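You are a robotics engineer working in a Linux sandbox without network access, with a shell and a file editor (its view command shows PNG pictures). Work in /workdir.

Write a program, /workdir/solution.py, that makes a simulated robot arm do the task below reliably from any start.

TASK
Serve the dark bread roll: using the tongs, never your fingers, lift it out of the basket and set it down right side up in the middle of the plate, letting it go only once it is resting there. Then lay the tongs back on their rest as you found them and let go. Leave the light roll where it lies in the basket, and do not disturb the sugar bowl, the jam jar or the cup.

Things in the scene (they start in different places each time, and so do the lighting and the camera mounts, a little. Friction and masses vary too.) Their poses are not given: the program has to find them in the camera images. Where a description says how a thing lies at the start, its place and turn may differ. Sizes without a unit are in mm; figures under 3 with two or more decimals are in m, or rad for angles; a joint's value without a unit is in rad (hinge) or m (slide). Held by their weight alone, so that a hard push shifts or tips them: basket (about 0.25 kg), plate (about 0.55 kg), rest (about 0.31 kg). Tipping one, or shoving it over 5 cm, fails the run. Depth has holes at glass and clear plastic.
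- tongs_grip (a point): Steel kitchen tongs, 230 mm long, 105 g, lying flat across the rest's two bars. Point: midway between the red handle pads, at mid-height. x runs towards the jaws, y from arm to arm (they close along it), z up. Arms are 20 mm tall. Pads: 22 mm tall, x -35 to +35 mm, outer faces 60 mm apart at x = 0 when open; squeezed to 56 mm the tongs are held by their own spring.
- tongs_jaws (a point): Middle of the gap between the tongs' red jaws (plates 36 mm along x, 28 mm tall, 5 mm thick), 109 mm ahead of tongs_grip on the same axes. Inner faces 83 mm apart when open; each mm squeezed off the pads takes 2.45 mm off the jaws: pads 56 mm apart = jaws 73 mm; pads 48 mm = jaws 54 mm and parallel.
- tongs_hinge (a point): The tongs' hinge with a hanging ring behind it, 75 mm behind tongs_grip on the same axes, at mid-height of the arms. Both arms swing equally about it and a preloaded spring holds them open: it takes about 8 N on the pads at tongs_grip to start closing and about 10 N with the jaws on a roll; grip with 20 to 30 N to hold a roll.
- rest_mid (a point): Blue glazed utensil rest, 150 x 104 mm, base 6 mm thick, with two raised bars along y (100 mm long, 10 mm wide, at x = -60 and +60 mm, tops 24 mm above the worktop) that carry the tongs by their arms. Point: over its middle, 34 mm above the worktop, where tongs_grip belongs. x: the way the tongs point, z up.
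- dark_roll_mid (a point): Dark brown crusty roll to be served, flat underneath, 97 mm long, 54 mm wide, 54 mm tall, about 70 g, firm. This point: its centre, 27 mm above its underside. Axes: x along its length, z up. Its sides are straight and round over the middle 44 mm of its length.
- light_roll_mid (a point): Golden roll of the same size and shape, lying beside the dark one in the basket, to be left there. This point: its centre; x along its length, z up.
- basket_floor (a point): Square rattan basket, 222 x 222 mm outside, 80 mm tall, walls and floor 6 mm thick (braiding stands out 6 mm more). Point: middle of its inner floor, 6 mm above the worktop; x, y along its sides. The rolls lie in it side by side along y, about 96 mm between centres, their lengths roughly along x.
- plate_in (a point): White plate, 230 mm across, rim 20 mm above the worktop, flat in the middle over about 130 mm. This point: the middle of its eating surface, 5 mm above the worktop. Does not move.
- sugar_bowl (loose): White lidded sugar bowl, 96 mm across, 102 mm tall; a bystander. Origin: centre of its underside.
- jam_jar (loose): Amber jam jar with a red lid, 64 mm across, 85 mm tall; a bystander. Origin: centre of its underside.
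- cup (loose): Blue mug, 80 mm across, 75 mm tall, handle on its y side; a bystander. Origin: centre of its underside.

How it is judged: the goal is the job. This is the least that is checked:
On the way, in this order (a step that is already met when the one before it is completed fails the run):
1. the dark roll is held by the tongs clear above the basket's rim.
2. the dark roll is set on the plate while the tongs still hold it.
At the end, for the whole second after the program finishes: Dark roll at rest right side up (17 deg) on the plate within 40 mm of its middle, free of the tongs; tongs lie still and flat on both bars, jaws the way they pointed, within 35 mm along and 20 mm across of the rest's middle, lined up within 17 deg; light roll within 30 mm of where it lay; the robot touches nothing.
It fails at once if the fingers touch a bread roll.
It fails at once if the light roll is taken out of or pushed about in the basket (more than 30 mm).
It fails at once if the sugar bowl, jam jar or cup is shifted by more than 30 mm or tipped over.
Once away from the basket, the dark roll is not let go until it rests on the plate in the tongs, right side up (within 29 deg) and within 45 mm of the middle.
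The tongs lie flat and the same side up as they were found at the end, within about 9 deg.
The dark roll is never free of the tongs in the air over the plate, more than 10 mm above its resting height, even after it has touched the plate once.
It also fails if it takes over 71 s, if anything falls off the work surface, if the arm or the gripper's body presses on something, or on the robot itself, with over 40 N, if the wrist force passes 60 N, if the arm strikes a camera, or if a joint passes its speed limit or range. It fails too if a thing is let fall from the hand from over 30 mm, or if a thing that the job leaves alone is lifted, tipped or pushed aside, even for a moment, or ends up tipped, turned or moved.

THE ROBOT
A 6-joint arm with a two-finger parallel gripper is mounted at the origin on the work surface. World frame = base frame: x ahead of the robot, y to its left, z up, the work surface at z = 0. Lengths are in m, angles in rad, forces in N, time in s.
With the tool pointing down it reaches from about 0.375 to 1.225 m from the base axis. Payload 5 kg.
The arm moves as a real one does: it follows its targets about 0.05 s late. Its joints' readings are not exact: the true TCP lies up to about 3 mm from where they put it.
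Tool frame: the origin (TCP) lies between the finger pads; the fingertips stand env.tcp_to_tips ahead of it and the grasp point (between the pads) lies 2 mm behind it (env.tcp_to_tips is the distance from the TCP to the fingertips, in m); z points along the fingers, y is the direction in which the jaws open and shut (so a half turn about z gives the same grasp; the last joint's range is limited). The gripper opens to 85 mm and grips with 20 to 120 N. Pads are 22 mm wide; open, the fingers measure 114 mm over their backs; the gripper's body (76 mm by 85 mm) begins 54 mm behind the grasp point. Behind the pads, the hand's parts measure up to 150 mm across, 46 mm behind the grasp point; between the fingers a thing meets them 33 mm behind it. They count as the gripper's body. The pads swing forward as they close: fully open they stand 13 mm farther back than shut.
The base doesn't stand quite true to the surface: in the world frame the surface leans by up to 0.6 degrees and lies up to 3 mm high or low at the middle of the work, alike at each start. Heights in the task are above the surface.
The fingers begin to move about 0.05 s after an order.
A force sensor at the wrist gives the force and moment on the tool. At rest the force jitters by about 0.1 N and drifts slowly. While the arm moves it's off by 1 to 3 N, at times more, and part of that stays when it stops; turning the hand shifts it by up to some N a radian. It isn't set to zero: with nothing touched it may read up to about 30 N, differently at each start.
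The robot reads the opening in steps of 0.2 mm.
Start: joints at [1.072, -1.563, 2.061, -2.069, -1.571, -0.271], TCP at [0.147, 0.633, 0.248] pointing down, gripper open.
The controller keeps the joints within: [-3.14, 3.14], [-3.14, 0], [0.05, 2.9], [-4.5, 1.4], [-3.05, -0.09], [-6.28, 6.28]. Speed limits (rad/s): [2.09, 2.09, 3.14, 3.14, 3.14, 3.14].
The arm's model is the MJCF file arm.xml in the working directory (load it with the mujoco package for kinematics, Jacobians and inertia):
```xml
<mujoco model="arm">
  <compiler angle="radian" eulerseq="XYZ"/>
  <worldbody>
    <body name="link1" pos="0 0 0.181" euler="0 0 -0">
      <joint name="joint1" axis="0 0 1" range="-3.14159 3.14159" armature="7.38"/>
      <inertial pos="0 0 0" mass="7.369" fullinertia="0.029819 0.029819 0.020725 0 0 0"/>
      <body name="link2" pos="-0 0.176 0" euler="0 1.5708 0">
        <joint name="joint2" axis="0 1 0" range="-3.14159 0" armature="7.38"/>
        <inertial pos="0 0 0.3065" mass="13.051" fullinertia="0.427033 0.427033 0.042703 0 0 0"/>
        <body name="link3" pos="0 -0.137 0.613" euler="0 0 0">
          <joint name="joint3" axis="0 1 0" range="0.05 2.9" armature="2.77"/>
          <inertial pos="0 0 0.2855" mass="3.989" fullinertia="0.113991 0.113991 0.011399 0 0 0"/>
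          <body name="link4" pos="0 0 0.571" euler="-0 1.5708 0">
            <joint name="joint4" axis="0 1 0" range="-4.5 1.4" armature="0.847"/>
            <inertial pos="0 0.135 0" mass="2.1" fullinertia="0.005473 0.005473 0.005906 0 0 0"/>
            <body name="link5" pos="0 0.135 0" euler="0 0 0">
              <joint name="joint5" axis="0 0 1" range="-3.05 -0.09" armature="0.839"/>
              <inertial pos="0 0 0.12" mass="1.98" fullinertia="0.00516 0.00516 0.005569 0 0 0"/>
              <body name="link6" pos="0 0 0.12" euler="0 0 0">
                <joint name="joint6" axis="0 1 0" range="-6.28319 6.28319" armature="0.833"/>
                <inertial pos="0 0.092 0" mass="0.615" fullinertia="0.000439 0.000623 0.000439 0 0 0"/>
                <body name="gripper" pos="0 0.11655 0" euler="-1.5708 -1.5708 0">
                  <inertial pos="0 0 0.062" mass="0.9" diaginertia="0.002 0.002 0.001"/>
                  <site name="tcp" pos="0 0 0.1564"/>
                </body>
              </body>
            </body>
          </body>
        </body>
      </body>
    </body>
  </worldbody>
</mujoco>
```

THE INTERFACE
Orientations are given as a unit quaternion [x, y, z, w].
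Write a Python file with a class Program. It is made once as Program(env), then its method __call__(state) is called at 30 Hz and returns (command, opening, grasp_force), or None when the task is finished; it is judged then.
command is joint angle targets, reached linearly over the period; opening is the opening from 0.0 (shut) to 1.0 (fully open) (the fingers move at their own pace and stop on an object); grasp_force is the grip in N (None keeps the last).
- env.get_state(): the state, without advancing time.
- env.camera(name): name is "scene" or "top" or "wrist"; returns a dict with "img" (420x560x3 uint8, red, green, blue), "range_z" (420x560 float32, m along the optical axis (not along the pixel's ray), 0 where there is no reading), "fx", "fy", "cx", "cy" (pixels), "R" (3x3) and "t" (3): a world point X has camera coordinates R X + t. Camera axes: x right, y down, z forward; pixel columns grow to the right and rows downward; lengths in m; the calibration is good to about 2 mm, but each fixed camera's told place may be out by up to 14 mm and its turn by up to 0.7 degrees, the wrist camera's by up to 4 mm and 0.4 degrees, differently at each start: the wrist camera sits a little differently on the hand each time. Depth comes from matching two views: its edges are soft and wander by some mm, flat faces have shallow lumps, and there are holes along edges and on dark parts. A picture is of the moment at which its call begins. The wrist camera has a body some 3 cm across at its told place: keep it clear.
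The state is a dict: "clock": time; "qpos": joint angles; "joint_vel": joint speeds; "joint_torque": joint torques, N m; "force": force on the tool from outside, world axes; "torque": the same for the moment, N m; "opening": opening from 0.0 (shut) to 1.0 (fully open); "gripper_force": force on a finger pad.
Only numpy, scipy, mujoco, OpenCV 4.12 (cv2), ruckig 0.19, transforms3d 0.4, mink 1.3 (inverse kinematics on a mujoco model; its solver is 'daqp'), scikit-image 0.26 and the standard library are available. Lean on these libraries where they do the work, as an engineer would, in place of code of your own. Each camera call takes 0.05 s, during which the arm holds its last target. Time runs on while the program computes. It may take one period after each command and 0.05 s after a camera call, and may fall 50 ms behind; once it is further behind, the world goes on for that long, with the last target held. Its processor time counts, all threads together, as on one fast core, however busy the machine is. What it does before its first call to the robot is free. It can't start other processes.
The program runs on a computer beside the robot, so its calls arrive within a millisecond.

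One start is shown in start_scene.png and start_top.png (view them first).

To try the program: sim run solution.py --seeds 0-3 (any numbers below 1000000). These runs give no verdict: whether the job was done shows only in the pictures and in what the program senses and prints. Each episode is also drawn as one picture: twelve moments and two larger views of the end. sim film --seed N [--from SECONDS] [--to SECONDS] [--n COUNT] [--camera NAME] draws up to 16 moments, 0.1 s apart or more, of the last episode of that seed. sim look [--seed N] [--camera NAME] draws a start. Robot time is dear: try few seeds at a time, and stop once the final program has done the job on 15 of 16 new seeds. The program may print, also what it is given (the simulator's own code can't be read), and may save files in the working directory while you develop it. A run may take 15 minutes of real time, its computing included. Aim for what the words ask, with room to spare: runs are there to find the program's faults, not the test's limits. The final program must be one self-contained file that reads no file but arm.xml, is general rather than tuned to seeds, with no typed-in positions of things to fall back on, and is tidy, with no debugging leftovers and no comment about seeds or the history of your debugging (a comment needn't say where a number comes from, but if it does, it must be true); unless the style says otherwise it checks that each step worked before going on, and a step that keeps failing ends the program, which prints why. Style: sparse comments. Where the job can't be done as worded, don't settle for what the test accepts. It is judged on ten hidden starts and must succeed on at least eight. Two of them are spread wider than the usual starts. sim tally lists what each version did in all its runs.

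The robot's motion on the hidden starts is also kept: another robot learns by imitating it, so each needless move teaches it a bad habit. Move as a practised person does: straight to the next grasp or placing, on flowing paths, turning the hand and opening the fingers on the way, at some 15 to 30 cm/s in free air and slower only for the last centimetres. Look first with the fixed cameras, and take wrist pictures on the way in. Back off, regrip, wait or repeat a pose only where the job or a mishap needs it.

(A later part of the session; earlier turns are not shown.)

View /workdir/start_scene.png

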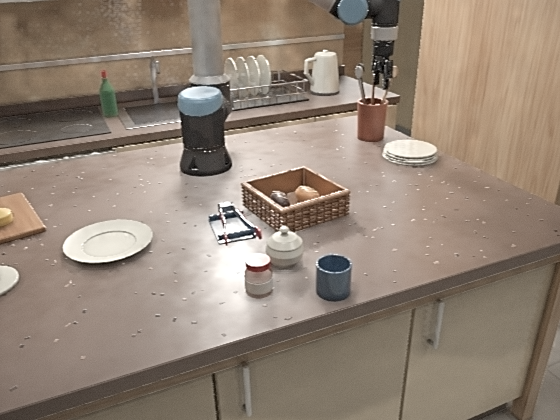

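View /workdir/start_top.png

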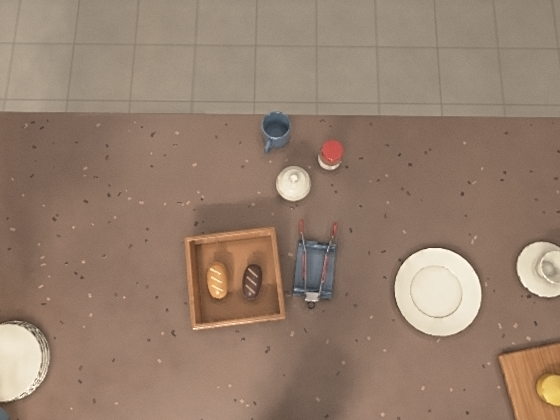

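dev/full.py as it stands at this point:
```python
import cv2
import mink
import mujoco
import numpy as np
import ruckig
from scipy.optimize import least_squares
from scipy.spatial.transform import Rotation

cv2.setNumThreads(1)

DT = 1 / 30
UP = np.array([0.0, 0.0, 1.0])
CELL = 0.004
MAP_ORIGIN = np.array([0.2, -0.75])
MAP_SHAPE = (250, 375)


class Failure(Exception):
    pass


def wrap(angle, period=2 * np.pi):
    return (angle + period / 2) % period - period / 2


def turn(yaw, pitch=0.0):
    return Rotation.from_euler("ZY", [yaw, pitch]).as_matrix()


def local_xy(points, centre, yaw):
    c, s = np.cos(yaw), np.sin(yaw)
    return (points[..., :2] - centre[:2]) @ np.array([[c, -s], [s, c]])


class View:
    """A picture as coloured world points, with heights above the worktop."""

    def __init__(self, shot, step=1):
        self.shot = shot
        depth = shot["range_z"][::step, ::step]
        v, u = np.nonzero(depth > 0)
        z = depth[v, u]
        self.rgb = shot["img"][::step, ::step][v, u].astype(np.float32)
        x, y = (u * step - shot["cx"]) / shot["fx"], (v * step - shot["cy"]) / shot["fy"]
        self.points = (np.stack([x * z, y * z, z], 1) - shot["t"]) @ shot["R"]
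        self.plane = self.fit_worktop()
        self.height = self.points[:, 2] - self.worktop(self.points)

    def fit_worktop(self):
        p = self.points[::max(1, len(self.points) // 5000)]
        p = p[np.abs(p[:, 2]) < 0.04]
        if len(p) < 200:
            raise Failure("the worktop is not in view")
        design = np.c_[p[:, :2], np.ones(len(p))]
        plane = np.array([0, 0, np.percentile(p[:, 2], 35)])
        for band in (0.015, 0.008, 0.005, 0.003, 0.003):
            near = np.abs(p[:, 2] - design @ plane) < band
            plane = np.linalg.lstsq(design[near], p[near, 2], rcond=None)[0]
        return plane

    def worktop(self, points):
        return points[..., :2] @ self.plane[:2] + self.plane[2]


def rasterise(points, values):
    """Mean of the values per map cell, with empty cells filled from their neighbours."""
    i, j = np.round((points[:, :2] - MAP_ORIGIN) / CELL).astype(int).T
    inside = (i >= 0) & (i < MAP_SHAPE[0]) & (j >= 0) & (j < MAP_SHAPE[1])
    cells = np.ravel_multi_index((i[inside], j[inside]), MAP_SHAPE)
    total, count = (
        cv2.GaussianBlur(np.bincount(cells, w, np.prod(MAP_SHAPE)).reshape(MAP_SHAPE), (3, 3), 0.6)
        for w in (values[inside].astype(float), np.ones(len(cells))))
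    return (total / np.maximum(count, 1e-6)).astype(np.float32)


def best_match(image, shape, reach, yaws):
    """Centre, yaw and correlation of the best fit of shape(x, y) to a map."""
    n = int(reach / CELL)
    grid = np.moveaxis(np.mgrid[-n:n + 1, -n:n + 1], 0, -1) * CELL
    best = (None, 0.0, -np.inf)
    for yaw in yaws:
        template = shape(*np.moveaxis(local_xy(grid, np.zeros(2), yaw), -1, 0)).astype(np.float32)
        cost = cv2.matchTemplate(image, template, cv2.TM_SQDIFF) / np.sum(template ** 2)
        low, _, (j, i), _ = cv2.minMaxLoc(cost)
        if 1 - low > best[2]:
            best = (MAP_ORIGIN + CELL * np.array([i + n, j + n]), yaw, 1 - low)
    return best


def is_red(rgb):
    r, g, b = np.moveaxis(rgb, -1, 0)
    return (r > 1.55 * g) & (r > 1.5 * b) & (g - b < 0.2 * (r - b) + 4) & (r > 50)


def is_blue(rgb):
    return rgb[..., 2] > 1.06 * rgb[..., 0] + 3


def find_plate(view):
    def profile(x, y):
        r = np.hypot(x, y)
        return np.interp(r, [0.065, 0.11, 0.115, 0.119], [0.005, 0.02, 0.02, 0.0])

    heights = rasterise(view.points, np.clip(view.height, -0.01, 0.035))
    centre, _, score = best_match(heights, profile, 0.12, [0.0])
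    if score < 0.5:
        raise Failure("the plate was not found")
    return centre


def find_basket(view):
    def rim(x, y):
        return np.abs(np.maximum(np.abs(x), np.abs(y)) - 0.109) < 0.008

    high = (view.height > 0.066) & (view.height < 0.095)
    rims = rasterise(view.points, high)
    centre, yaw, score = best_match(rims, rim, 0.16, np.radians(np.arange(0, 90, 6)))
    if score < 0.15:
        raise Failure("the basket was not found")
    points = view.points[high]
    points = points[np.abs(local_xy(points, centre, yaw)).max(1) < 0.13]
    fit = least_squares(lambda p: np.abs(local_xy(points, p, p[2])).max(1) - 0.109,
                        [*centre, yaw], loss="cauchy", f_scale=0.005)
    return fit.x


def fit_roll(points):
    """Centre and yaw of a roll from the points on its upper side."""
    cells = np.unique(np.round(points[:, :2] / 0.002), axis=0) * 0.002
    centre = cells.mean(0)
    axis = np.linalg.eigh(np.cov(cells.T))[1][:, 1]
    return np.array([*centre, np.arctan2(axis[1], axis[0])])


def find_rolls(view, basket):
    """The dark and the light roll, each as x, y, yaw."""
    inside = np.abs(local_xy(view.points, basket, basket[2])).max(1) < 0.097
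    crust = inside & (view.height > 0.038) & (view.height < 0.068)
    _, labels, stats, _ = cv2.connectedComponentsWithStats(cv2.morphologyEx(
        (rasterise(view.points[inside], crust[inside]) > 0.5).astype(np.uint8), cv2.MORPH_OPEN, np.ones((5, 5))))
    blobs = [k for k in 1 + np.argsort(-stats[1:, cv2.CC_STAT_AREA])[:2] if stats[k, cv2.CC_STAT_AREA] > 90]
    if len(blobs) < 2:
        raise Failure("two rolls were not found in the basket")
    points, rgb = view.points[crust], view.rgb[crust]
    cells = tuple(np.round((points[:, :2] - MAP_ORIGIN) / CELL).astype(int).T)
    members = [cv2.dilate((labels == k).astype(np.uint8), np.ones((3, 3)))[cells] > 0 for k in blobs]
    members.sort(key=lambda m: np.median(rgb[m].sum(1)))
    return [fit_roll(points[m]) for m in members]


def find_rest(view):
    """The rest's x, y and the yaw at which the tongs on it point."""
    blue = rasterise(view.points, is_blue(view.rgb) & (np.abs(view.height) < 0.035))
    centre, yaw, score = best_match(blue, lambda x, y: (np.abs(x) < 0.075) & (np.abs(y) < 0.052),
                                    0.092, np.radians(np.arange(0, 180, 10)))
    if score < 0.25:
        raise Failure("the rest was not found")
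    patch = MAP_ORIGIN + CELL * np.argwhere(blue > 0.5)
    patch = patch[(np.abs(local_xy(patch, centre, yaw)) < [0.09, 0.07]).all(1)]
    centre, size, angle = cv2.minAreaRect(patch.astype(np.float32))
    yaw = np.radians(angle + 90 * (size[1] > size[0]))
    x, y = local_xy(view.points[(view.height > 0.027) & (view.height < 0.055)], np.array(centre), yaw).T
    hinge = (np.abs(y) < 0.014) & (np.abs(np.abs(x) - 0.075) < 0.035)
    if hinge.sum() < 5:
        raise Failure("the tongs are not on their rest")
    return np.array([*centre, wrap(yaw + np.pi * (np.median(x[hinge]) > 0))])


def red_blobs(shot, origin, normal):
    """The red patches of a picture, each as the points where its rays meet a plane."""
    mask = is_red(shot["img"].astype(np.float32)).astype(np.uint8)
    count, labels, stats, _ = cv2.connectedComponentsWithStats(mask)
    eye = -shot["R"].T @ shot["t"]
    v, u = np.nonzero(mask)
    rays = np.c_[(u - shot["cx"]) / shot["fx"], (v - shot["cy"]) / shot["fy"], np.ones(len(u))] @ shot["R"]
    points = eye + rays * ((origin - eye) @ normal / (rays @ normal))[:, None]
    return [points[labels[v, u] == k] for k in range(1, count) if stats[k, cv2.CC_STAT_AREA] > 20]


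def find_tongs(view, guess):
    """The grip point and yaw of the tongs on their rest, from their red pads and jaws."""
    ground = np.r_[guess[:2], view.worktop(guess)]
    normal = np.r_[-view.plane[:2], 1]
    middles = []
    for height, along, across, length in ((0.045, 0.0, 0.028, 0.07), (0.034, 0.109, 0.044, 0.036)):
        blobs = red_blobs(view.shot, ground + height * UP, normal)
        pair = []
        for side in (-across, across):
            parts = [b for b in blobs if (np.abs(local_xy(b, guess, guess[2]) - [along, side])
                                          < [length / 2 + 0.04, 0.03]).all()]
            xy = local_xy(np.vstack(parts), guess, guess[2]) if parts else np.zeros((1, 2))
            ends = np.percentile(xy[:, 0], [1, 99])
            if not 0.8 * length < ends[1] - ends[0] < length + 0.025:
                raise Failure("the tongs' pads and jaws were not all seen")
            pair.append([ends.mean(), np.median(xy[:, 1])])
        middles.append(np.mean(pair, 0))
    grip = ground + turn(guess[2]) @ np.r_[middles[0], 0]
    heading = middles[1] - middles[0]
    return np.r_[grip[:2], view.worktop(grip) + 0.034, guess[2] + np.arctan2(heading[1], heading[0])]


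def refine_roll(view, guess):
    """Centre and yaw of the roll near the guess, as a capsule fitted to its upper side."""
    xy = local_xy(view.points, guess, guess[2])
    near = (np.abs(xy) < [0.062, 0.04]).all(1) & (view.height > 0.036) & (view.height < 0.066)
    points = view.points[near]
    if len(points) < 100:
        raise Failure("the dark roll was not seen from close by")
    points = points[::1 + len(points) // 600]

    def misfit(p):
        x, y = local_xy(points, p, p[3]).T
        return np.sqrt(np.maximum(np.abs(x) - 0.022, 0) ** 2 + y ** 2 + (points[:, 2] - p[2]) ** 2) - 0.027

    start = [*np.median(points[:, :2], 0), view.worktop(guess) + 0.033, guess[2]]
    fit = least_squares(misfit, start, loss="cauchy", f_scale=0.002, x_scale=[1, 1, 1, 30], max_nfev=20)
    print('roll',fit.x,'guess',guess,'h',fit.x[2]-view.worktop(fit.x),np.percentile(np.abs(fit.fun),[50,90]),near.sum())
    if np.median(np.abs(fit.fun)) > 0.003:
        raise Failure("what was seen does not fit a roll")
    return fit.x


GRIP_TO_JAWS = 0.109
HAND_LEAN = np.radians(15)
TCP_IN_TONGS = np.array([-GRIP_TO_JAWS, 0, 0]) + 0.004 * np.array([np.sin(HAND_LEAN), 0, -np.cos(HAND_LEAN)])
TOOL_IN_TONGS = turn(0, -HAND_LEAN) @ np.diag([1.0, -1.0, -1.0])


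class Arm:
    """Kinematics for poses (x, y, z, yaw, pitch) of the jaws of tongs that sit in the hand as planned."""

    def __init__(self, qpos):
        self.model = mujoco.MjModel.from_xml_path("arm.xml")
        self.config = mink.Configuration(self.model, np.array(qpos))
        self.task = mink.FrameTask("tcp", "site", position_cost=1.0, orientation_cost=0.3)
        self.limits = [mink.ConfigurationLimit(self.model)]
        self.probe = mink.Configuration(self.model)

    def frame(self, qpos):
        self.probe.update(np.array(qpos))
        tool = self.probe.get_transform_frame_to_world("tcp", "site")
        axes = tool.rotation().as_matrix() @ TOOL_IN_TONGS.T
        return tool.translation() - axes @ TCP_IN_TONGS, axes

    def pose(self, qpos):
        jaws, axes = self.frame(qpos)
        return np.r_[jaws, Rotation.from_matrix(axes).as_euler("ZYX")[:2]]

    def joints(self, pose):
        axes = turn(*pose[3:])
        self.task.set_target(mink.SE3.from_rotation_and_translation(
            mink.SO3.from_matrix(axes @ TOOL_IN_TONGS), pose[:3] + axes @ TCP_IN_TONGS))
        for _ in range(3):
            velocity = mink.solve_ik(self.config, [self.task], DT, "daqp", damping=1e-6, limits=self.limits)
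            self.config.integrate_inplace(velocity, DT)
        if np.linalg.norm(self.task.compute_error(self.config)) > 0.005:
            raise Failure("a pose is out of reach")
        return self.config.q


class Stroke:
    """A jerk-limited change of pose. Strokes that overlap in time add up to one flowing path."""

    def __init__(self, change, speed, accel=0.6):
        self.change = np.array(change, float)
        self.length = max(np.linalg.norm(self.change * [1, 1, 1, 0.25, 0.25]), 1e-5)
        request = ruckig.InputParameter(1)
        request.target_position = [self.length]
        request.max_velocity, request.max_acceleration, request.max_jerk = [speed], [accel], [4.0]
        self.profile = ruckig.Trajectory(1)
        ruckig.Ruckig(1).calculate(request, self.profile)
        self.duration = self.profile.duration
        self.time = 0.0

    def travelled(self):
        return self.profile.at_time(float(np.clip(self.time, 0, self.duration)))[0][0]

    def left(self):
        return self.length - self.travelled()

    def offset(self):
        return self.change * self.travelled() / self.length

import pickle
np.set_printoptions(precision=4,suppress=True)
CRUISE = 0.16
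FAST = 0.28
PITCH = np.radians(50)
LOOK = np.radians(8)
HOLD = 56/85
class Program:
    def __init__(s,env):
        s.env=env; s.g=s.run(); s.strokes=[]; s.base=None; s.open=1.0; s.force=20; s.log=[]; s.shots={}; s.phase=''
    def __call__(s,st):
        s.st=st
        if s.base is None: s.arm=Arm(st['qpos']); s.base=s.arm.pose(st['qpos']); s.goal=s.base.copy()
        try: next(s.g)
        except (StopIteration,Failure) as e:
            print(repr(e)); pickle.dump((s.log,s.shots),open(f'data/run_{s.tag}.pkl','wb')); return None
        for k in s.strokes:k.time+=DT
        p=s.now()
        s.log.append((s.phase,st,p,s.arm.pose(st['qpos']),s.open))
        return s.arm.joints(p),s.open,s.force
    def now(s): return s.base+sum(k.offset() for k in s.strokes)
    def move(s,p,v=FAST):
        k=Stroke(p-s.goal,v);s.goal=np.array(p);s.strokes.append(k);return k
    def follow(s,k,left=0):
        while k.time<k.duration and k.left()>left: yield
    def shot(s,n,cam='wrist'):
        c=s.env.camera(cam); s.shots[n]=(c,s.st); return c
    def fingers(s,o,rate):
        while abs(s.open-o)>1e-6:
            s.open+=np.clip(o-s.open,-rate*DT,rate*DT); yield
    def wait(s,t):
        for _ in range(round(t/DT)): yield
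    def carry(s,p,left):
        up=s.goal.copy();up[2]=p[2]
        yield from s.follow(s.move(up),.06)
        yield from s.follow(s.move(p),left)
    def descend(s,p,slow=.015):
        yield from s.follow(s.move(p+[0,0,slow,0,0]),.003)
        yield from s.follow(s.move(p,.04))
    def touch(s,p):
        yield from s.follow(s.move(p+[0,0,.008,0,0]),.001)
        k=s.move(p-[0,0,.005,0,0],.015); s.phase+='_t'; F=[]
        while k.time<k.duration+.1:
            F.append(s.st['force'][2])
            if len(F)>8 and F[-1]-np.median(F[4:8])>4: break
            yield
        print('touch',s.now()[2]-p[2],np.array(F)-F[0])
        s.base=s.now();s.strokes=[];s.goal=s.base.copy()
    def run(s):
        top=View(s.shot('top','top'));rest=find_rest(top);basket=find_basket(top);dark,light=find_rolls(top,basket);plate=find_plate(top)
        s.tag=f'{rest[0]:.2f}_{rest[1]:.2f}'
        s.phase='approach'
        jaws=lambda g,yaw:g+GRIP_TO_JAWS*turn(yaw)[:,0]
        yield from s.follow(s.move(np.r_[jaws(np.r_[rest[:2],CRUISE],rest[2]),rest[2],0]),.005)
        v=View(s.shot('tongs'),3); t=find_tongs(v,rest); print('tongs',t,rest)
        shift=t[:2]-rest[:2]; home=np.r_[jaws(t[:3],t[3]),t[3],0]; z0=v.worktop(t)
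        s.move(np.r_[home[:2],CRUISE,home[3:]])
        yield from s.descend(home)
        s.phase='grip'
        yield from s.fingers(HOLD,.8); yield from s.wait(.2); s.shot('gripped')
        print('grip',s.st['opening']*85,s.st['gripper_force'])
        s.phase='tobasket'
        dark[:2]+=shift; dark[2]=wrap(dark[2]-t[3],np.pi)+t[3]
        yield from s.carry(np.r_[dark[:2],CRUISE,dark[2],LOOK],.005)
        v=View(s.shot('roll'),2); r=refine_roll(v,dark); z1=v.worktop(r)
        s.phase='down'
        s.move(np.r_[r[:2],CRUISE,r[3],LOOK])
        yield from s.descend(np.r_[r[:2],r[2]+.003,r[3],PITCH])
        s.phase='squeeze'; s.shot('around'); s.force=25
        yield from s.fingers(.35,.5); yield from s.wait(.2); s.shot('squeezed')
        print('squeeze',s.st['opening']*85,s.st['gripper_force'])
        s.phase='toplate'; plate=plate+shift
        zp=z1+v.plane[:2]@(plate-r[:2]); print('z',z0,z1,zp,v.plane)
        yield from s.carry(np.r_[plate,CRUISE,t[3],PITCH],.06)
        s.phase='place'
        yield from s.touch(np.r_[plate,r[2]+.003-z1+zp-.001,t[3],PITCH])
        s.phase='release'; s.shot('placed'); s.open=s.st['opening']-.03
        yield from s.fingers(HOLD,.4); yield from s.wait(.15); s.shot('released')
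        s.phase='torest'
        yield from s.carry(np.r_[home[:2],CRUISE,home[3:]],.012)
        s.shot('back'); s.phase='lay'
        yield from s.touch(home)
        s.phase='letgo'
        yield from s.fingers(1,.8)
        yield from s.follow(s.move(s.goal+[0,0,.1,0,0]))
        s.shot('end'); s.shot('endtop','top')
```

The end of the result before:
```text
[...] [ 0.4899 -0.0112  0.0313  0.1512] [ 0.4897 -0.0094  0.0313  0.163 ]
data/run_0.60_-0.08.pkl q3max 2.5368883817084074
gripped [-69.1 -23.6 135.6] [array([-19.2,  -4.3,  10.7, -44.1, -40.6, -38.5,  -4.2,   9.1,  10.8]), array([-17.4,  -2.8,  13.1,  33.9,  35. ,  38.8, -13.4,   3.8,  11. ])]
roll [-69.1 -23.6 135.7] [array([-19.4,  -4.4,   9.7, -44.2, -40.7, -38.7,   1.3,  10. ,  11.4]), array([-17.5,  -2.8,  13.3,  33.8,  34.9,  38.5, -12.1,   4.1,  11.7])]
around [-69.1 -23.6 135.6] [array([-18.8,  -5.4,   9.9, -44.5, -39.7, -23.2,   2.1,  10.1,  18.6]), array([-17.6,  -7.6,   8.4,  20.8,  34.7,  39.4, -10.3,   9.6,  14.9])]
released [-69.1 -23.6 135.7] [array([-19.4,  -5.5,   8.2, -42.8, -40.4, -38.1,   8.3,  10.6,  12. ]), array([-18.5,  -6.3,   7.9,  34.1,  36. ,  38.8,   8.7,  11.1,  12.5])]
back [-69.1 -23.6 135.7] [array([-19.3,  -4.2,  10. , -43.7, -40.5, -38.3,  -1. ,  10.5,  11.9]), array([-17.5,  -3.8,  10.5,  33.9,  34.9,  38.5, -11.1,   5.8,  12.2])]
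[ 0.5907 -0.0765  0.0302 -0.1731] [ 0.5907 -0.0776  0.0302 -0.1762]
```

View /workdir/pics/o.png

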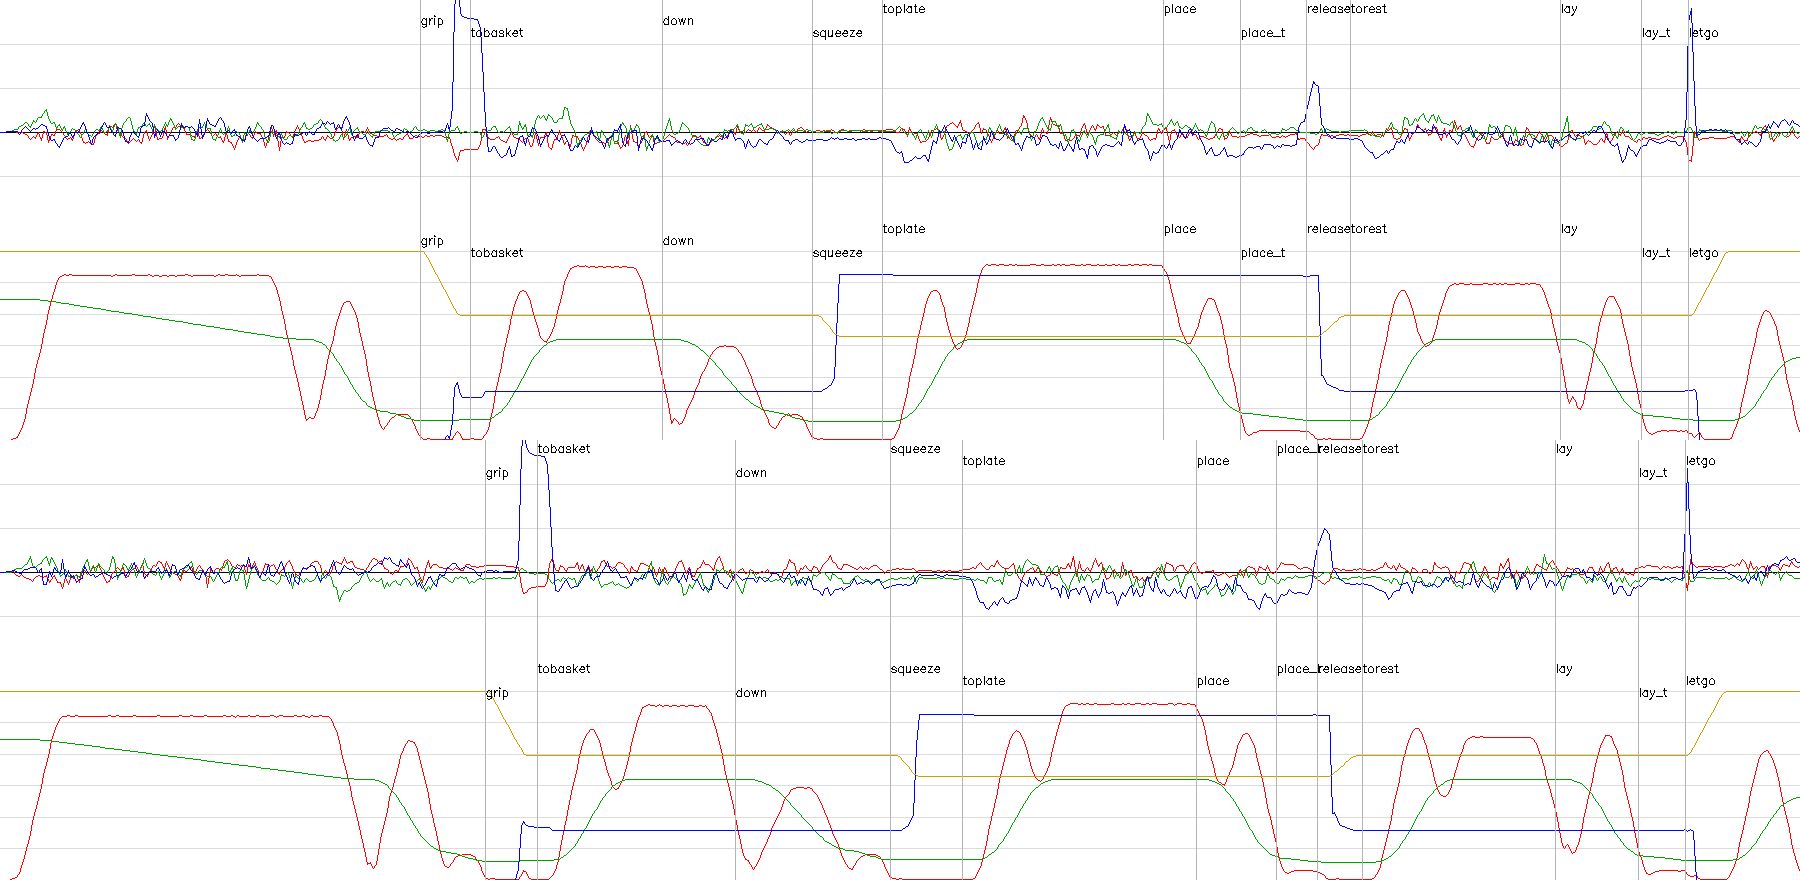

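```bash
cd /workdir; cat > solution.py <<'E'
"""Serve the dark roll from the basket onto the plate with the tongs, then put the tongs back.

A pose is (x, y, z, yaw, pitch) of the tongs' jaws, with the tongs in the hand as planned;
positive pitch lowers the jaws. Things on the worktop are (x, y, yaw).
"""
import cv2
import mink
import mujoco
import numpy as np
import ruckig
from scipy.optimize import least_squares
from scipy.spatial.transform import Rotation

cv2.setNumThreads(1)

DT = 1 / 30
UP = np.array([0.0, 0.0, 1.0])
RAISE = np.array([0.0, 0.0, 1.0, 0.0, 0.0])
ATTEMPTS = 3

CELL = 0.004
MAP_ORIGIN = np.array([0.2, -0.75])
MAP_SHAPE = (250, 375)

GRIP_TO_JAWS = 0.109
TONGS_HEIGHT = 0.034
ROLL_RADIUS = 0.027
BASKET_FLOOR = 0.006
PLATE_FLOOR = 0.005

HAND_LEAN = np.radians(15)  # brings the jaws into the wrist camera's view
LOOK_PITCH = np.radians(8)
SERVE_PITCH = np.radians(50)  # keeps the fingers and the tongs' arms above the basket's rim
CRUISE_HEIGHT = 0.16
FREE_SPEED = 0.28
BUMP_FORCE = 10.0

STROKE = 0.085
OPEN = 0.085
LET_GO = 0.076
HOLD = 0.056
SQUEEZE = 0.03
GRIP_FORCE = 25.0
PAD_SWING = 0.0012  # how far the pads move forward between meeting the tongs and HOLD


class Failure(Exception):
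    pass


def wrap(angle, period=2 * np.pi):
    return (angle + period / 2) % period - period / 2


def turn(yaw, pitch=0.0):
    return Rotation.from_euler("ZY", [yaw, pitch]).as_matrix()


def local_xy(points, centre, yaw):
    c, s = np.cos(yaw), np.sin(yaw)
    return (points[..., :2] - centre[:2]) @ np.array([[c, -s], [s, c]])


def above(pose):
    return np.r_[pose[:2], CRUISE_HEIGHT, pose[3:]]


def level_pose(grip, yaw):
    return np.r_[grip + GRIP_TO_JAWS * turn(yaw)[:, 0], yaw, 0.0]


# Perception

def pixel_rays(shot, u, v):
    """The camera's place, and rays in world axes scaled to unit depth."""
    rays = np.c_[(u - shot["cx"]) / shot["fx"], (v - shot["cy"]) / shot["fy"], np.ones(len(u))]
    return -shot["R"].T @ shot["t"], rays @ shot["R"]


class View:
    """A picture as coloured world points, with their heights above the worktop."""

    def __init__(self, shot, step=1, covered=()):
        self.shot = shot
        v, u = step * np.array(np.nonzero(shot["range_z"][::step, ::step] > 0))
        eye, rays = pixel_rays(shot, u, v)
        self.points = eye + rays * shot["range_z"][v, u, None]
        self.rgb = shot["img"][v, u].astype(np.float32)
        self.plane = self.fit_worktop(covered)
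        self.height = self.points[:, 2] - self.worktop(self.points)

    def fit_worktop(self, covered):
        points = self.points[::1 + len(self.points) // 6000]
        points = points[np.abs(points[:, 2]) < 0.04]
        for centre, radius in covered:
            points = points[np.linalg.norm(points[:, :2] - centre[:2], axis=1) > radius]
        if len(points) < 100:
            raise Failure("the worktop is not in view")
        design = np.c_[points[:, :2], np.ones(len(points))]
        plane = np.array([0, 0, np.median(points[:, 2])])
        for band in (0.015, 0.008, 0.005, 0.003, 0.003):
            near = np.abs(points[:, 2] - design @ plane) < band
            plane = np.linalg.lstsq(design[near], points[near, 2], rcond=None)[0]
        return plane

    def worktop(self, points):
        return points[..., :2] @ self.plane[:2] + self.plane[2]


def is_red(rgb):
    r, g, b = np.moveaxis(rgb, -1, 0)
    return (r > 1.55 * g) & (r > 1.5 * b) & (g - b < 0.2 * (r - b) + 4) & (r > 50)


def is_blue(rgb):
    return rgb[..., 2] > 1.06 * rgb[..., 0] + 3


def map_cells(points):
    return np.round((points[:, :2] - MAP_ORIGIN) / CELL).astype(int).T


def rasterise(points, values):
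    """Mean of the values per map cell, with empty cells filled from their neighbours."""
    i, j = map_cells(points)
    inside = (i >= 0) & (i < MAP_SHAPE[0]) & (j >= 0) & (j < MAP_SHAPE[1])
    cells = np.ravel_multi_index((i[inside], j[inside]), MAP_SHAPE)
    total, count = (
        cv2.GaussianBlur(np.bincount(cells, w, np.prod(MAP_SHAPE)).reshape(MAP_SHAPE), (3, 3), 0.6)
        for w in (values[inside].astype(float), np.ones(len(cells))))
    return (total / np.maximum(count, 1e-6)).astype(np.float32)


def best_match(image, shape, reach, yaws):
    """Centre, yaw and score (1 is perfect) of the best fit of shape(x, y) to a map."""
    n = int(reach / CELL)
    grid = np.moveaxis(np.mgrid[-n:n + 1, -n:n + 1], 0, -1) * CELL
    matches = []
    for yaw in yaws:
        template = shape(*np.moveaxis(local_xy(grid, np.zeros(2), yaw), -1, 0)).astype(np.float32)
        cost, _, (j, i), _ = cv2.minMaxLoc(cv2.matchTemplate(image, template, cv2.TM_SQDIFF))
        matches.append((MAP_ORIGIN + CELL * np.array([i + n, j + n]), yaw, 1 - cost / np.sum(template ** 2)))
    return max(matches, key=lambda match: match[2])


def find_plate(view):
    def profile(x, y):
        return np.interp(np.hypot(x, y), [0.065, 0.11, 0.115, 0.119], [PLATE_FLOOR, 0.02, 0.02, 0.0])

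    heights = rasterise(view.points, np.clip(view.height, -0.01, 0.035))
    centre, _, score = best_match(heights, profile, 0.12, [0.0])
    if score < 0.4:
        raise Failure("the plate was not found")
    return np.r_[centre, 0.0]


def find_basket(view):
    def rim(x, y):
        return np.abs(np.maximum(np.abs(x), np.abs(y)) - 0.109) < 0.008

    high = (view.height > 0.066) & (view.height < 0.095)
    centre, yaw, score = best_match(rasterise(view.points, high), rim, 0.16, np.radians(np.arange(0, 90, 6)))
    if score < 0.15:
        raise Failure("the basket was not found")
    points = view.points[high]
    points = points[np.abs(local_xy(points, centre, yaw)).max(1) < 0.13]
    return least_squares(lambda p: np.abs(local_xy(points, p, p[2])).max(1) - 0.109,
                         [*centre, yaw], loss="cauchy", f_scale=0.005).x


def find_dark_roll(view, basket):
    inside = np.abs(local_xy(view.points, basket, basket[2])).max(1) < 0.097
    crust = inside & (view.height > 0.038) & (view.height < 0.068)
    mask = (rasterise(view.points[inside], crust[inside]) > 0.5).astype(np.uint8)
    _, labels, stats, _ = cv2.connectedComponentsWithStats(cv2.morphologyEx(mask, cv2.MORPH_OPEN, np.ones((5, 5))))
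    areas = stats[:, cv2.CC_STAT_AREA]
    blobs = [k for k in 1 + np.argsort(-areas[1:])[:2] if areas[k] > 90]
    if len(blobs) < 2:
        raise Failure("two rolls were not found in the basket")
    points, brightness = view.points[crust], view.rgb[crust].sum(1)
    cells = tuple(map_cells(points))
    rolls = [cv2.dilate((labels == k).astype(np.uint8), np.ones((3, 3)))[cells] > 0 for k in blobs]
    xy = points[min(rolls, key=lambda roll: np.median(brightness[roll])), :2]
    axis = np.linalg.eigh(np.cov(xy.T))[1][:, 1]
    return np.r_[xy.mean(0), np.arctan2(axis[1], axis[0])]


def find_rest(view):
    """The rest, with its yaw the way the tongs on it point."""
    blue = rasterise(view.points, is_blue(view.rgb) & (np.abs(view.height) < 0.035))
    centre, yaw, score = best_match(blue, lambda x, y: (np.abs(x) < 0.075) & (np.abs(y) < 0.052),
                                    0.092, np.radians(np.arange(0, 180, 10)))
    if score < 0.2:
        raise Failure("the rest was not found")
    patch = MAP_ORIGIN + CELL * np.argwhere(blue > 0.5)
    patch = patch[(np.abs(local_xy(patch, centre, yaw)) < [0.09, 0.07]).all(1)]
    centre, size, angle = cv2.minAreaRect(patch.astype(np.float32))
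    yaw = np.radians(angle + 90 * (size[1] > size[0]))
    x, y = local_xy(view.points[(view.height > 0.027) & (view.height < 0.055)], np.array(centre), yaw).T
    hinge = (np.abs(y) < 0.014) & (np.abs(np.abs(x) - 0.075) < 0.035)
    if hinge.sum() < 5:
        raise Failure("the tongs are not on their rest")
    return np.r_[centre, wrap(yaw + np.pi * (np.median(x[hinge]) > 0))]


def find_tongs(view, rest):
    """Grip point and yaw of the tongs on the rest, from the outlines of their red pads and jaws."""
    mask = is_red(view.shot["img"].astype(np.float32)).astype(np.uint8)
    count, labels, stats, _ = cv2.connectedComponentsWithStats(mask)
    v, u = np.nonzero(mask)
    blobs = [labels[v, u] == k for k in range(1, count) if stats[k, cv2.CC_STAT_AREA] > 20]
    eye, rays = pixel_rays(view.shot, u, v)
    ground = np.r_[rest[:2], view.worktop(rest)]
    normal = np.r_[-view.plane[:2], 1]

    def middle_of_pair(along, across, height, length):
        reach = (ground + height * UP - eye) @ normal / (rays @ normal)
        xy = local_xy(eye + rays * reach[:, None], rest, rest[2])
        pair = []
        for side in (-across, across):
            window = (np.abs(xy - [along, side]) < [length / 2 + 0.04, 0.04]).all(1)
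            window &= np.abs(xy[:, 1] - side) < across
            part = np.vstack([xy[:0]] + [xy[blob] for blob in blobs if window[blob].all()])
            ends = np.percentile(part[:, 0], [1, 99]) if len(part) else np.zeros(2)
            if not 0.7 * length < ends[1] - ends[0] < length + 0.025:
                raise Failure("the tongs' pads and jaws were not all seen")
            pair.append([ends.mean(), np.median(part[:, 1])])
        return np.mean(pair, 0)

    pads = middle_of_pair(0.0, 0.028, TONGS_HEIGHT + 0.011, 0.07)
    ahead = middle_of_pair(GRIP_TO_JAWS, 0.044, TONGS_HEIGHT, 0.036) - pads
    grip = ground + turn(rest[2]) @ np.r_[pads, 0]
    return np.r_[grip[:2], view.worktop(grip) + TONGS_HEIGHT], rest[2] + np.arctan2(ahead[1], ahead[0])


def find_held_jaws(view, origin, axes):
    """How far the jaws are seen beside and above their planned place in the hand."""
    red = (view.points[is_red(view.rgb)] - origin) @ axes
    red = red[(np.abs(red) < [0.03, 0.06, 0.035]).all(1)]
    jaws = [red[side * red[:, 1] > 0.015] for side in (-1, 1)]
    if min(map(len, jaws)) < 15:
        raise Failure("the jaws are not where the hand should hold them")
    across, top = np.mean([[np.median(jaw[:, 1]), np.percentile(jaw[:, 2], 95)] for jaw in jaws], 0)
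    return np.array([0.0, across, top - 0.014])


def refine_roll(view, guess):
    """Centre and yaw of the roll near the guess, as a capsule fitted to its upper side."""
    def misfit(p, points):
        x, y = local_xy(points, p, p[3]).T
        return np.linalg.norm([np.maximum(np.abs(x) - 0.022, 0), y, points[:, 2] - p[2]], axis=0) - ROLL_RADIUS

    crust = view.points[(view.height > 0.036) & (view.height < 0.066)]
    roll = np.r_[guess[:2], view.worktop(guess) + BASKET_FLOOR + ROLL_RADIUS, guess[2]]
    for window in ([0.062, 0.04], [0.055, 0.034]):
        points = crust[(np.abs(local_xy(crust, roll, roll[3])) < window).all(1)]
        if len(points) < 200:
            raise Failure("the dark roll was not seen from close by")
        fit = least_squares(misfit, roll, args=(points[::1 + len(points) // 500],), loss="cauchy",
                            f_scale=0.002, x_scale=[1, 1, 1, 30], max_nfev=15)
        roll = fit.x
    if np.median(np.abs(fit.fun)) > 0.003:
        raise Failure("what was seen in the basket does not fit a roll")
    return roll[:3], roll[3]


def roll_is_on_plate(view, plate):
    xy = view.points[(view.height > 0.04) & (view.height < 0.066), :2] - plate[:2]
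    xy = xy[np.linalg.norm(xy, axis=1) < 0.09]
    return len(xy) > 30 and np.linalg.norm(np.median(xy, 0)) < 0.04


# Motion

class Arm:
    """Kinematics between joint angles and poses."""

    TOOL_AXES = turn(0, -HAND_LEAN) @ np.diag([1.0, -1.0, -1.0])
    TOOL_PLACE = np.array([-GRIP_TO_JAWS, 0, 0]) + 0.004 * TOOL_AXES[:, 2]

    def __init__(self, qpos):
        model = mujoco.MjModel.from_xml_path("arm.xml")
        self.commanded = mink.Configuration(model, np.array(qpos))
        self.measured = mink.Configuration(model)
        self.task = mink.FrameTask("tcp", "site", position_cost=1.0, orientation_cost=0.3)
        self.limits = [mink.ConfigurationLimit(model)]

    def frame(self, qpos):
        self.measured.update(np.array(qpos))
        tool = self.measured.get_transform_frame_to_world("tcp", "site")
        axes = tool.rotation().as_matrix() @ self.TOOL_AXES.T
        return tool.translation() - axes @ self.TOOL_PLACE, axes

    def pose(self, qpos):
        jaws, axes = self.frame(qpos)
        return np.r_[jaws, Rotation.from_matrix(axes).as_euler("ZYX")[:2]]

    def joints(self, pose):
        axes = turn(*pose[3:])
        self.task.set_target(mink.SE3.from_rotation_and_translation(
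            mink.SO3.from_matrix(axes @ self.TOOL_AXES), pose[:3] + axes @ self.TOOL_PLACE))
        for _ in range(3):
            velocity = mink.solve_ik(self.commanded, [self.task], DT, "daqp", damping=1e-6, limits=self.limits)
            self.commanded.integrate_inplace(velocity, DT)
        if np.linalg.norm(self.task.compute_error(self.commanded)) > 0.005:
            raise Failure("a pose is out of reach")
        return self.commanded.q


class Stroke:
    """A jerk-limited change of pose."""

    def __init__(self, change, speed):
        self.change = change
        self.length = max(np.linalg.norm(change * [1, 1, 1, 0.25, 0.25]), 1e-5)
        request = ruckig.InputParameter(1)
        request.target_position = [self.length]
        request.max_velocity, request.max_acceleration, request.max_jerk = [speed], [0.6], [4.0]
        self.profile = ruckig.Trajectory(1)
        ruckig.Ruckig(1).calculate(request, self.profile)
        self.time = 0.0

    def left(self):
        if self.time >= self.profile.duration:
            return 0.0
        return self.length - self.profile.at_time(self.time)[0][0]


class Path:
    """Strokes that overlap in time and add up to one flowing motion."""

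    def __init__(self, pose):
        self.goal = pose
        self.strokes = []

    def head_for(self, goal, speed=FREE_SPEED):
        self.strokes.append(Stroke(goal - self.goal, speed))
        self.goal = goal
        return self.strokes[-1]

    def pose(self):
        return self.goal - sum(s.change * s.left() / s.length for s in self.strokes)

    def advance(self):
        for stroke in self.strokes:
            stroke.time += DT
        self.strokes = [s for s in self.strokes if s.left() > 0]
        return self.pose()

    def halt(self):
        self.goal, self.strokes = self.pose(), []


class Program:
    """The steps are generators that yield once per control period."""

    def __init__(self, env):
        self.env = env
        self.state = env.get_state()
        self.arm = Arm(self.state["qpos"])
        self.path = Path(self.arm.pose(self.state["qpos"]))
        self.opening = OPEN
        self.steps = self.serve()

    def __call__(self, state):
        self.state = state
        try:
            next(self.steps)
            return self.arm.joints(self.path.advance()), self.opening / STROKE, GRIP_FORCE
        except StopIteration:
            print("Done: the roll is on the plate and the tongs are on their rest.")
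        except Failure as failure:
            print(f"Stopped: {failure}.")
        return None

    def serve(self):
        yield from self.persist(self.survey, lambda: self.wait(0.1))
        hover = level_pose(np.r_[self.rest[:2], CRUISE_HEIGHT], self.rest[2])
        yield from self.follow(self.path.head_for(hover), 0.02)
        yield from self.persist(self.take_tongs, lambda: self.back_off(OPEN, hover))

        yaw = self.home[3] + wrap(self.roll[2] - self.home[3], np.pi)
        self.roll[2] = yaw
        hover = np.r_[self.roll[:2], CRUISE_HEIGHT, yaw, LOOK_PITCH]
        yield from self.lift()
        yield from self.follow(self.path.head_for(hover), 0.02)
        yield from self.persist(self.take_roll, lambda: self.back_off(HOLD, hover))
        yield from self.place_roll()
        yield from self.return_tongs()
        self.inspect()

    def survey(self):
        view = View(self.env.camera("top"))
        self.rest, self.basket, self.plate = find_rest(view), find_basket(view), find_plate(view)
        self.roll = find_dark_roll(view, self.basket)
        self.plate_from_above = self.plate.copy()
        yield

    def take_tongs(self):
        view = self.wrist_view(3)
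        grip, yaw = find_tongs(view, self.rest)
        # The tongs lie about midway on the rest, which shows how far the fixed camera is out.
        shift = grip[:2] - self.rest[:2]
        for thing in (self.rest, self.basket, self.plate, self.roll):
            thing[:2] += shift
        self.ground_at_rest = grip - TONGS_HEIGHT * UP
        pose = level_pose(grip, yaw)
        self.path.head_for(above(pose))
        yield from self.descend(pose)
        yield from self.set_fingers(HOLD + 0.006, 0.08)
        self.home = pose + PAD_SWING * RAISE
        self.path.head_for(self.home)
        yield from self.set_fingers(HOLD, 0.04)
        yield from self.wait(0.1)
        if not self.holds_tongs():
            raise Failure("the fingers did not get hold of the tongs")

    def take_roll(self):
        view = self.wrist_view(2)
        jaws = find_held_jaws(view, *self.arm.frame(self.state["qpos"]))
        centre, yaw = refine_roll(view, self.roll)
        self.roll = np.r_[centre[:2], yaw]
        pose = np.r_[centre + 0.002 * UP - turn(yaw, SERVE_PITCH) @ jaws, yaw, SERVE_PITCH]
        self.path.head_for(np.r_[pose[:2], CRUISE_HEIGHT, yaw, LOOK_PITCH])
        yield from self.descend(pose)
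        yield from self.set_fingers(0.046, 0.04)
        self.opening = SQUEEZE
        yield from self.wait(0.25)
        if not self.holds_roll():
            raise Failure("the tongs did not get hold of the roll")
        self.set_down_height = pose[2] + self.rise_to_plate(view) + PLATE_FLOOR - BASKET_FLOOR
        yield from self.lift()
        if not self.holds_roll():
            raise Failure("the roll slipped out of the tongs")

    def rise_to_plate(self, view):
        """The worktop's rise from roll to plate; its height at the rest corrects the camera's tilt."""
        to_rest = self.ground_at_rest[:2] - self.roll[:2]
        error = self.ground_at_rest[2] - view.worktop(self.ground_at_rest)
        slope = view.plane[:2] + error * to_rest / (to_rest @ to_rest)
        return slope @ (self.plate[:2] - self.roll[:2])

    def place_roll(self):
        pose = np.r_[self.plate[:2], self.set_down_height, self.home[3], SERVE_PITCH]
        yield from self.follow(self.path.head_for(above(pose)), 0.07)
        yield from self.set_down(pose, 0.008, 0.015, "plate")
        if not self.holds_roll():
            raise Failure("the roll was lost on the way to the plate")
        self.opening = self.state["opening"] * STROKE
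        yield from self.set_fingers(HOLD, 0.04)
        yield from self.wait(0.1)
        if not self.holds_tongs():
            raise Failure("the tongs did not open in the hand")

    def return_tongs(self):
        yield from self.lift()
        yield from self.follow(self.path.head_for(above(self.home)), 0.025)
        if not self.holds_tongs():
            raise Failure("the tongs were lost on the way to the rest")
        yield from self.set_down(self.home, 0.005, 0.01, "rest")
        yield from self.set_fingers(LET_GO, 0.06)
        yield from self.follow(self.path.head_for(self.path.goal + 0.1 * RAISE))

    def inspect(self):
        grip, yaw = find_tongs(self.wrist_view(3), self.rest)
        if np.linalg.norm(grip[:2] - self.rest[:2]) > 0.012 or abs(yaw - self.home[3]) > 0.15:
            raise Failure("the tongs do not lie as they were found")
        looks = (("top", self.plate_from_above), ("scene", self.plate))
        if not any(roll_is_on_plate(View(self.env.camera(name)), plate) for name, plate in looks):
            raise Failure("the roll is not seen in the middle of the plate")

    def wrist_view(self, step):
        covered = [(self.rest, 0.1), (self.basket, 0.16), (self.plate, 0.13)]
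        return View(self.env.camera("wrist"), step, covered)

    def holds_tongs(self):
        return abs(self.state["opening"] * STROKE - HOLD) < 0.003 and self.state["gripper_force"] > 3

    def holds_roll(self):
        return 0.042 < self.state["opening"] * STROKE < 0.052 and self.state["gripper_force"] > 15

    def persist(self, step, recover):
        for attempt in range(1, ATTEMPTS + 1):
            try:
                return (yield from step())
            except Failure as failure:
                if attempt == ATTEMPTS:
                    raise
                print(f"Trying again: {failure}.")
            yield from recover()

    def back_off(self, opening, hover):
        yield from self.set_fingers(opening, 0.06)
        self.path.head_for(hover)
        while self.path.strokes:
            yield
        yield from self.wait(0.1)

    def wait(self, seconds):
        for _ in range(round(seconds / DT)):
            yield

    def set_fingers(self, opening, speed):
        while abs(opening - self.opening) > 1e-6:
            self.opening += np.clip(opening - self.opening, -speed * DT, speed * DT)
            yield

    def follow(self, stroke, left=0.0, free_force=None):
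        """Run until only so much of the stroke is left; given the force in free air, stop at a bump."""
        while stroke.left() > left:
            yield
            if free_force is not None and np.linalg.norm(self.state["force"] - free_force) > BUMP_FORCE:
                self.path.halt()
                raise Failure("something was in the way going down")

    def lift(self):
        yield from self.follow(self.path.head_for(above(self.path.goal)), 0.06)

    def descend(self, pose):
        free_force = np.array(self.state["force"])
        yield from self.follow(self.path.head_for(pose + 0.015 * RAISE), 0.006, free_force)
        yield from self.follow(self.path.head_for(pose, 0.04), 0.0, free_force)

    def set_down(self, pose, margin, speed, support):
        """Lower to the margin above the pose, then creep on until the load is felt to rest."""
        yield from self.follow(self.path.head_for(pose + margin * RAISE), 0.001)
        lowest = pose - 0.012 * RAISE
        creep = self.path.head_for(lowest, speed)
        readings = []
        for _ in range(7):
            yield
            readings.append(self.state["force"][2])
            if readings[-1] - readings[0] > BUMP_FORCE:
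                self.path.halt()
                return
        free_force = np.median(readings[2:])
        while creep.left() > 0:
            yield
            if self.state["force"][2] - free_force > 2.0:
                self.path.halt()
                yield from self.wait(0.1)
                if self.state["force"][2] - free_force > 1.5:
                    return
                creep = self.path.head_for(lowest, speed)
        raise Failure(f"the {support} was not felt where it should be")
E
cat > dev/wrap.py <<'E'

import pickle
np.set_printoptions(precision=4,suppress=True,linewidth=150)
_P=Program
class Env:
    def __init__(s,e,p): s.e=e;s.shots=[];s.p=p
    def get_state(s): return s.e.get_state()
    def camera(s,n):
        c=s.e.camera(n);s.shots.append((n,c,s.p.state));return c
class Program(_P):
    def __init__(s,env):
        super().__init__(Env(env,s)); s.log=[]
    def __call__(s,st):
        r=super().__call__(st)
        g=s.steps;ph=''
        while g is not None and getattr(g,'gi_frame',None):
            if g.__name__ not in('follow','wait','persist','serve'): ph=g.__name__
            g=g.gi_yieldfrom
        s.log.append((ph,st,s.path.pose(),s.arm.pose(st['qpos']),s.opening))
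        if r is None:
            f=f'data/r2_{s.rest[0]:.3f}_{s.rest[1]:.3f}.pkl';print(f)
            pickle.dump((s.log,s.env.shots,{k:v for k,v in s.__dict__.items() if isinstance(v,(np.ndarray,float))}),open(f,'wb'))
        return r
    def set_down(s,pose,*a):
        yield from super().set_down(pose,*a)
        print(a[-1],'contact offset mm',round((s.path.goal[2]-pose[2])*1e3,1)); s.env.camera('wrist') if 0 else 0
    def set_fingers(s,o,v):
        if o==0.046: s.env.camera('wrist')
        yield from super().set_fingers(o,v)
E
cat solution.py dev/wrap.py > dev/full.py; sim run dev/full.py --seeds 2,4,6,7
```

```text
seed 2: ran (21.11 s, 0.07 s of it while the program computed)
  peaks (forces smoothed over 0.04 s; joint_speed as a share of its limit): {'wrist_N': 7.95, 'joint_speed': 0.32}
  printed:
    plate contact offset mm -0.1
    rest contact offset mm -0.5
    Done: the roll is on the plate and the tongs are on their rest.
    data/r2_0.561_-0.018.pkl
seed 4: ran (22.47 s, 0.07 s of it while the program computed)
  peaks (forces smoothed over 0.04 s; joint_speed as a share of its limit): {'wrist_N': 9.29, 'joint_speed': 0.4}
  printed:
    plate contact offset mm -2.6
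    rest contact offset mm -0.5
    Done: the roll is on the plate and the tongs are on their rest.
    data/r2_0.569_-0.082.pkl
seed 6: ran (21.67 s, 0.07 s of it while the program computed)
  peaks (forces smoothed over 0.04 s; joint_speed as a share of its limit): {'wrist_N': 9.07, 'joint_speed': 0.34}
  printed:
    plate contact offset mm -1.1
    rest contact offset mm -0.5
    Done: the roll is on the plate and the tongs are on their rest.
    data/r2_0.482_0.106.pkl
seed 7: ran (21.2 s, 0.07 s of it while the program computed)
  peaks (forces smoothed over 0.04 s; joint_speed as a share of its limit): {'wrist_N': 8.71, 'joint_speed': 0.38}
  printed:
    plate contact offset mm -0.6
    rest contact offset mm -0.5
    Done: the roll is on the plate and the tongs are on their rest.
    data/r2_0.521_0.094.pkl
seed 2 drawn, picture: /workdir/pics/film_17_2.png
seed 4 drawn, picture: /workdir/pics/film_17_4.png
seed 6 drawn, picture: /workdir/pics/film_17_6.png
seed 7 drawn, picture: /workdir/pics/film_17_7.png
4 run
```

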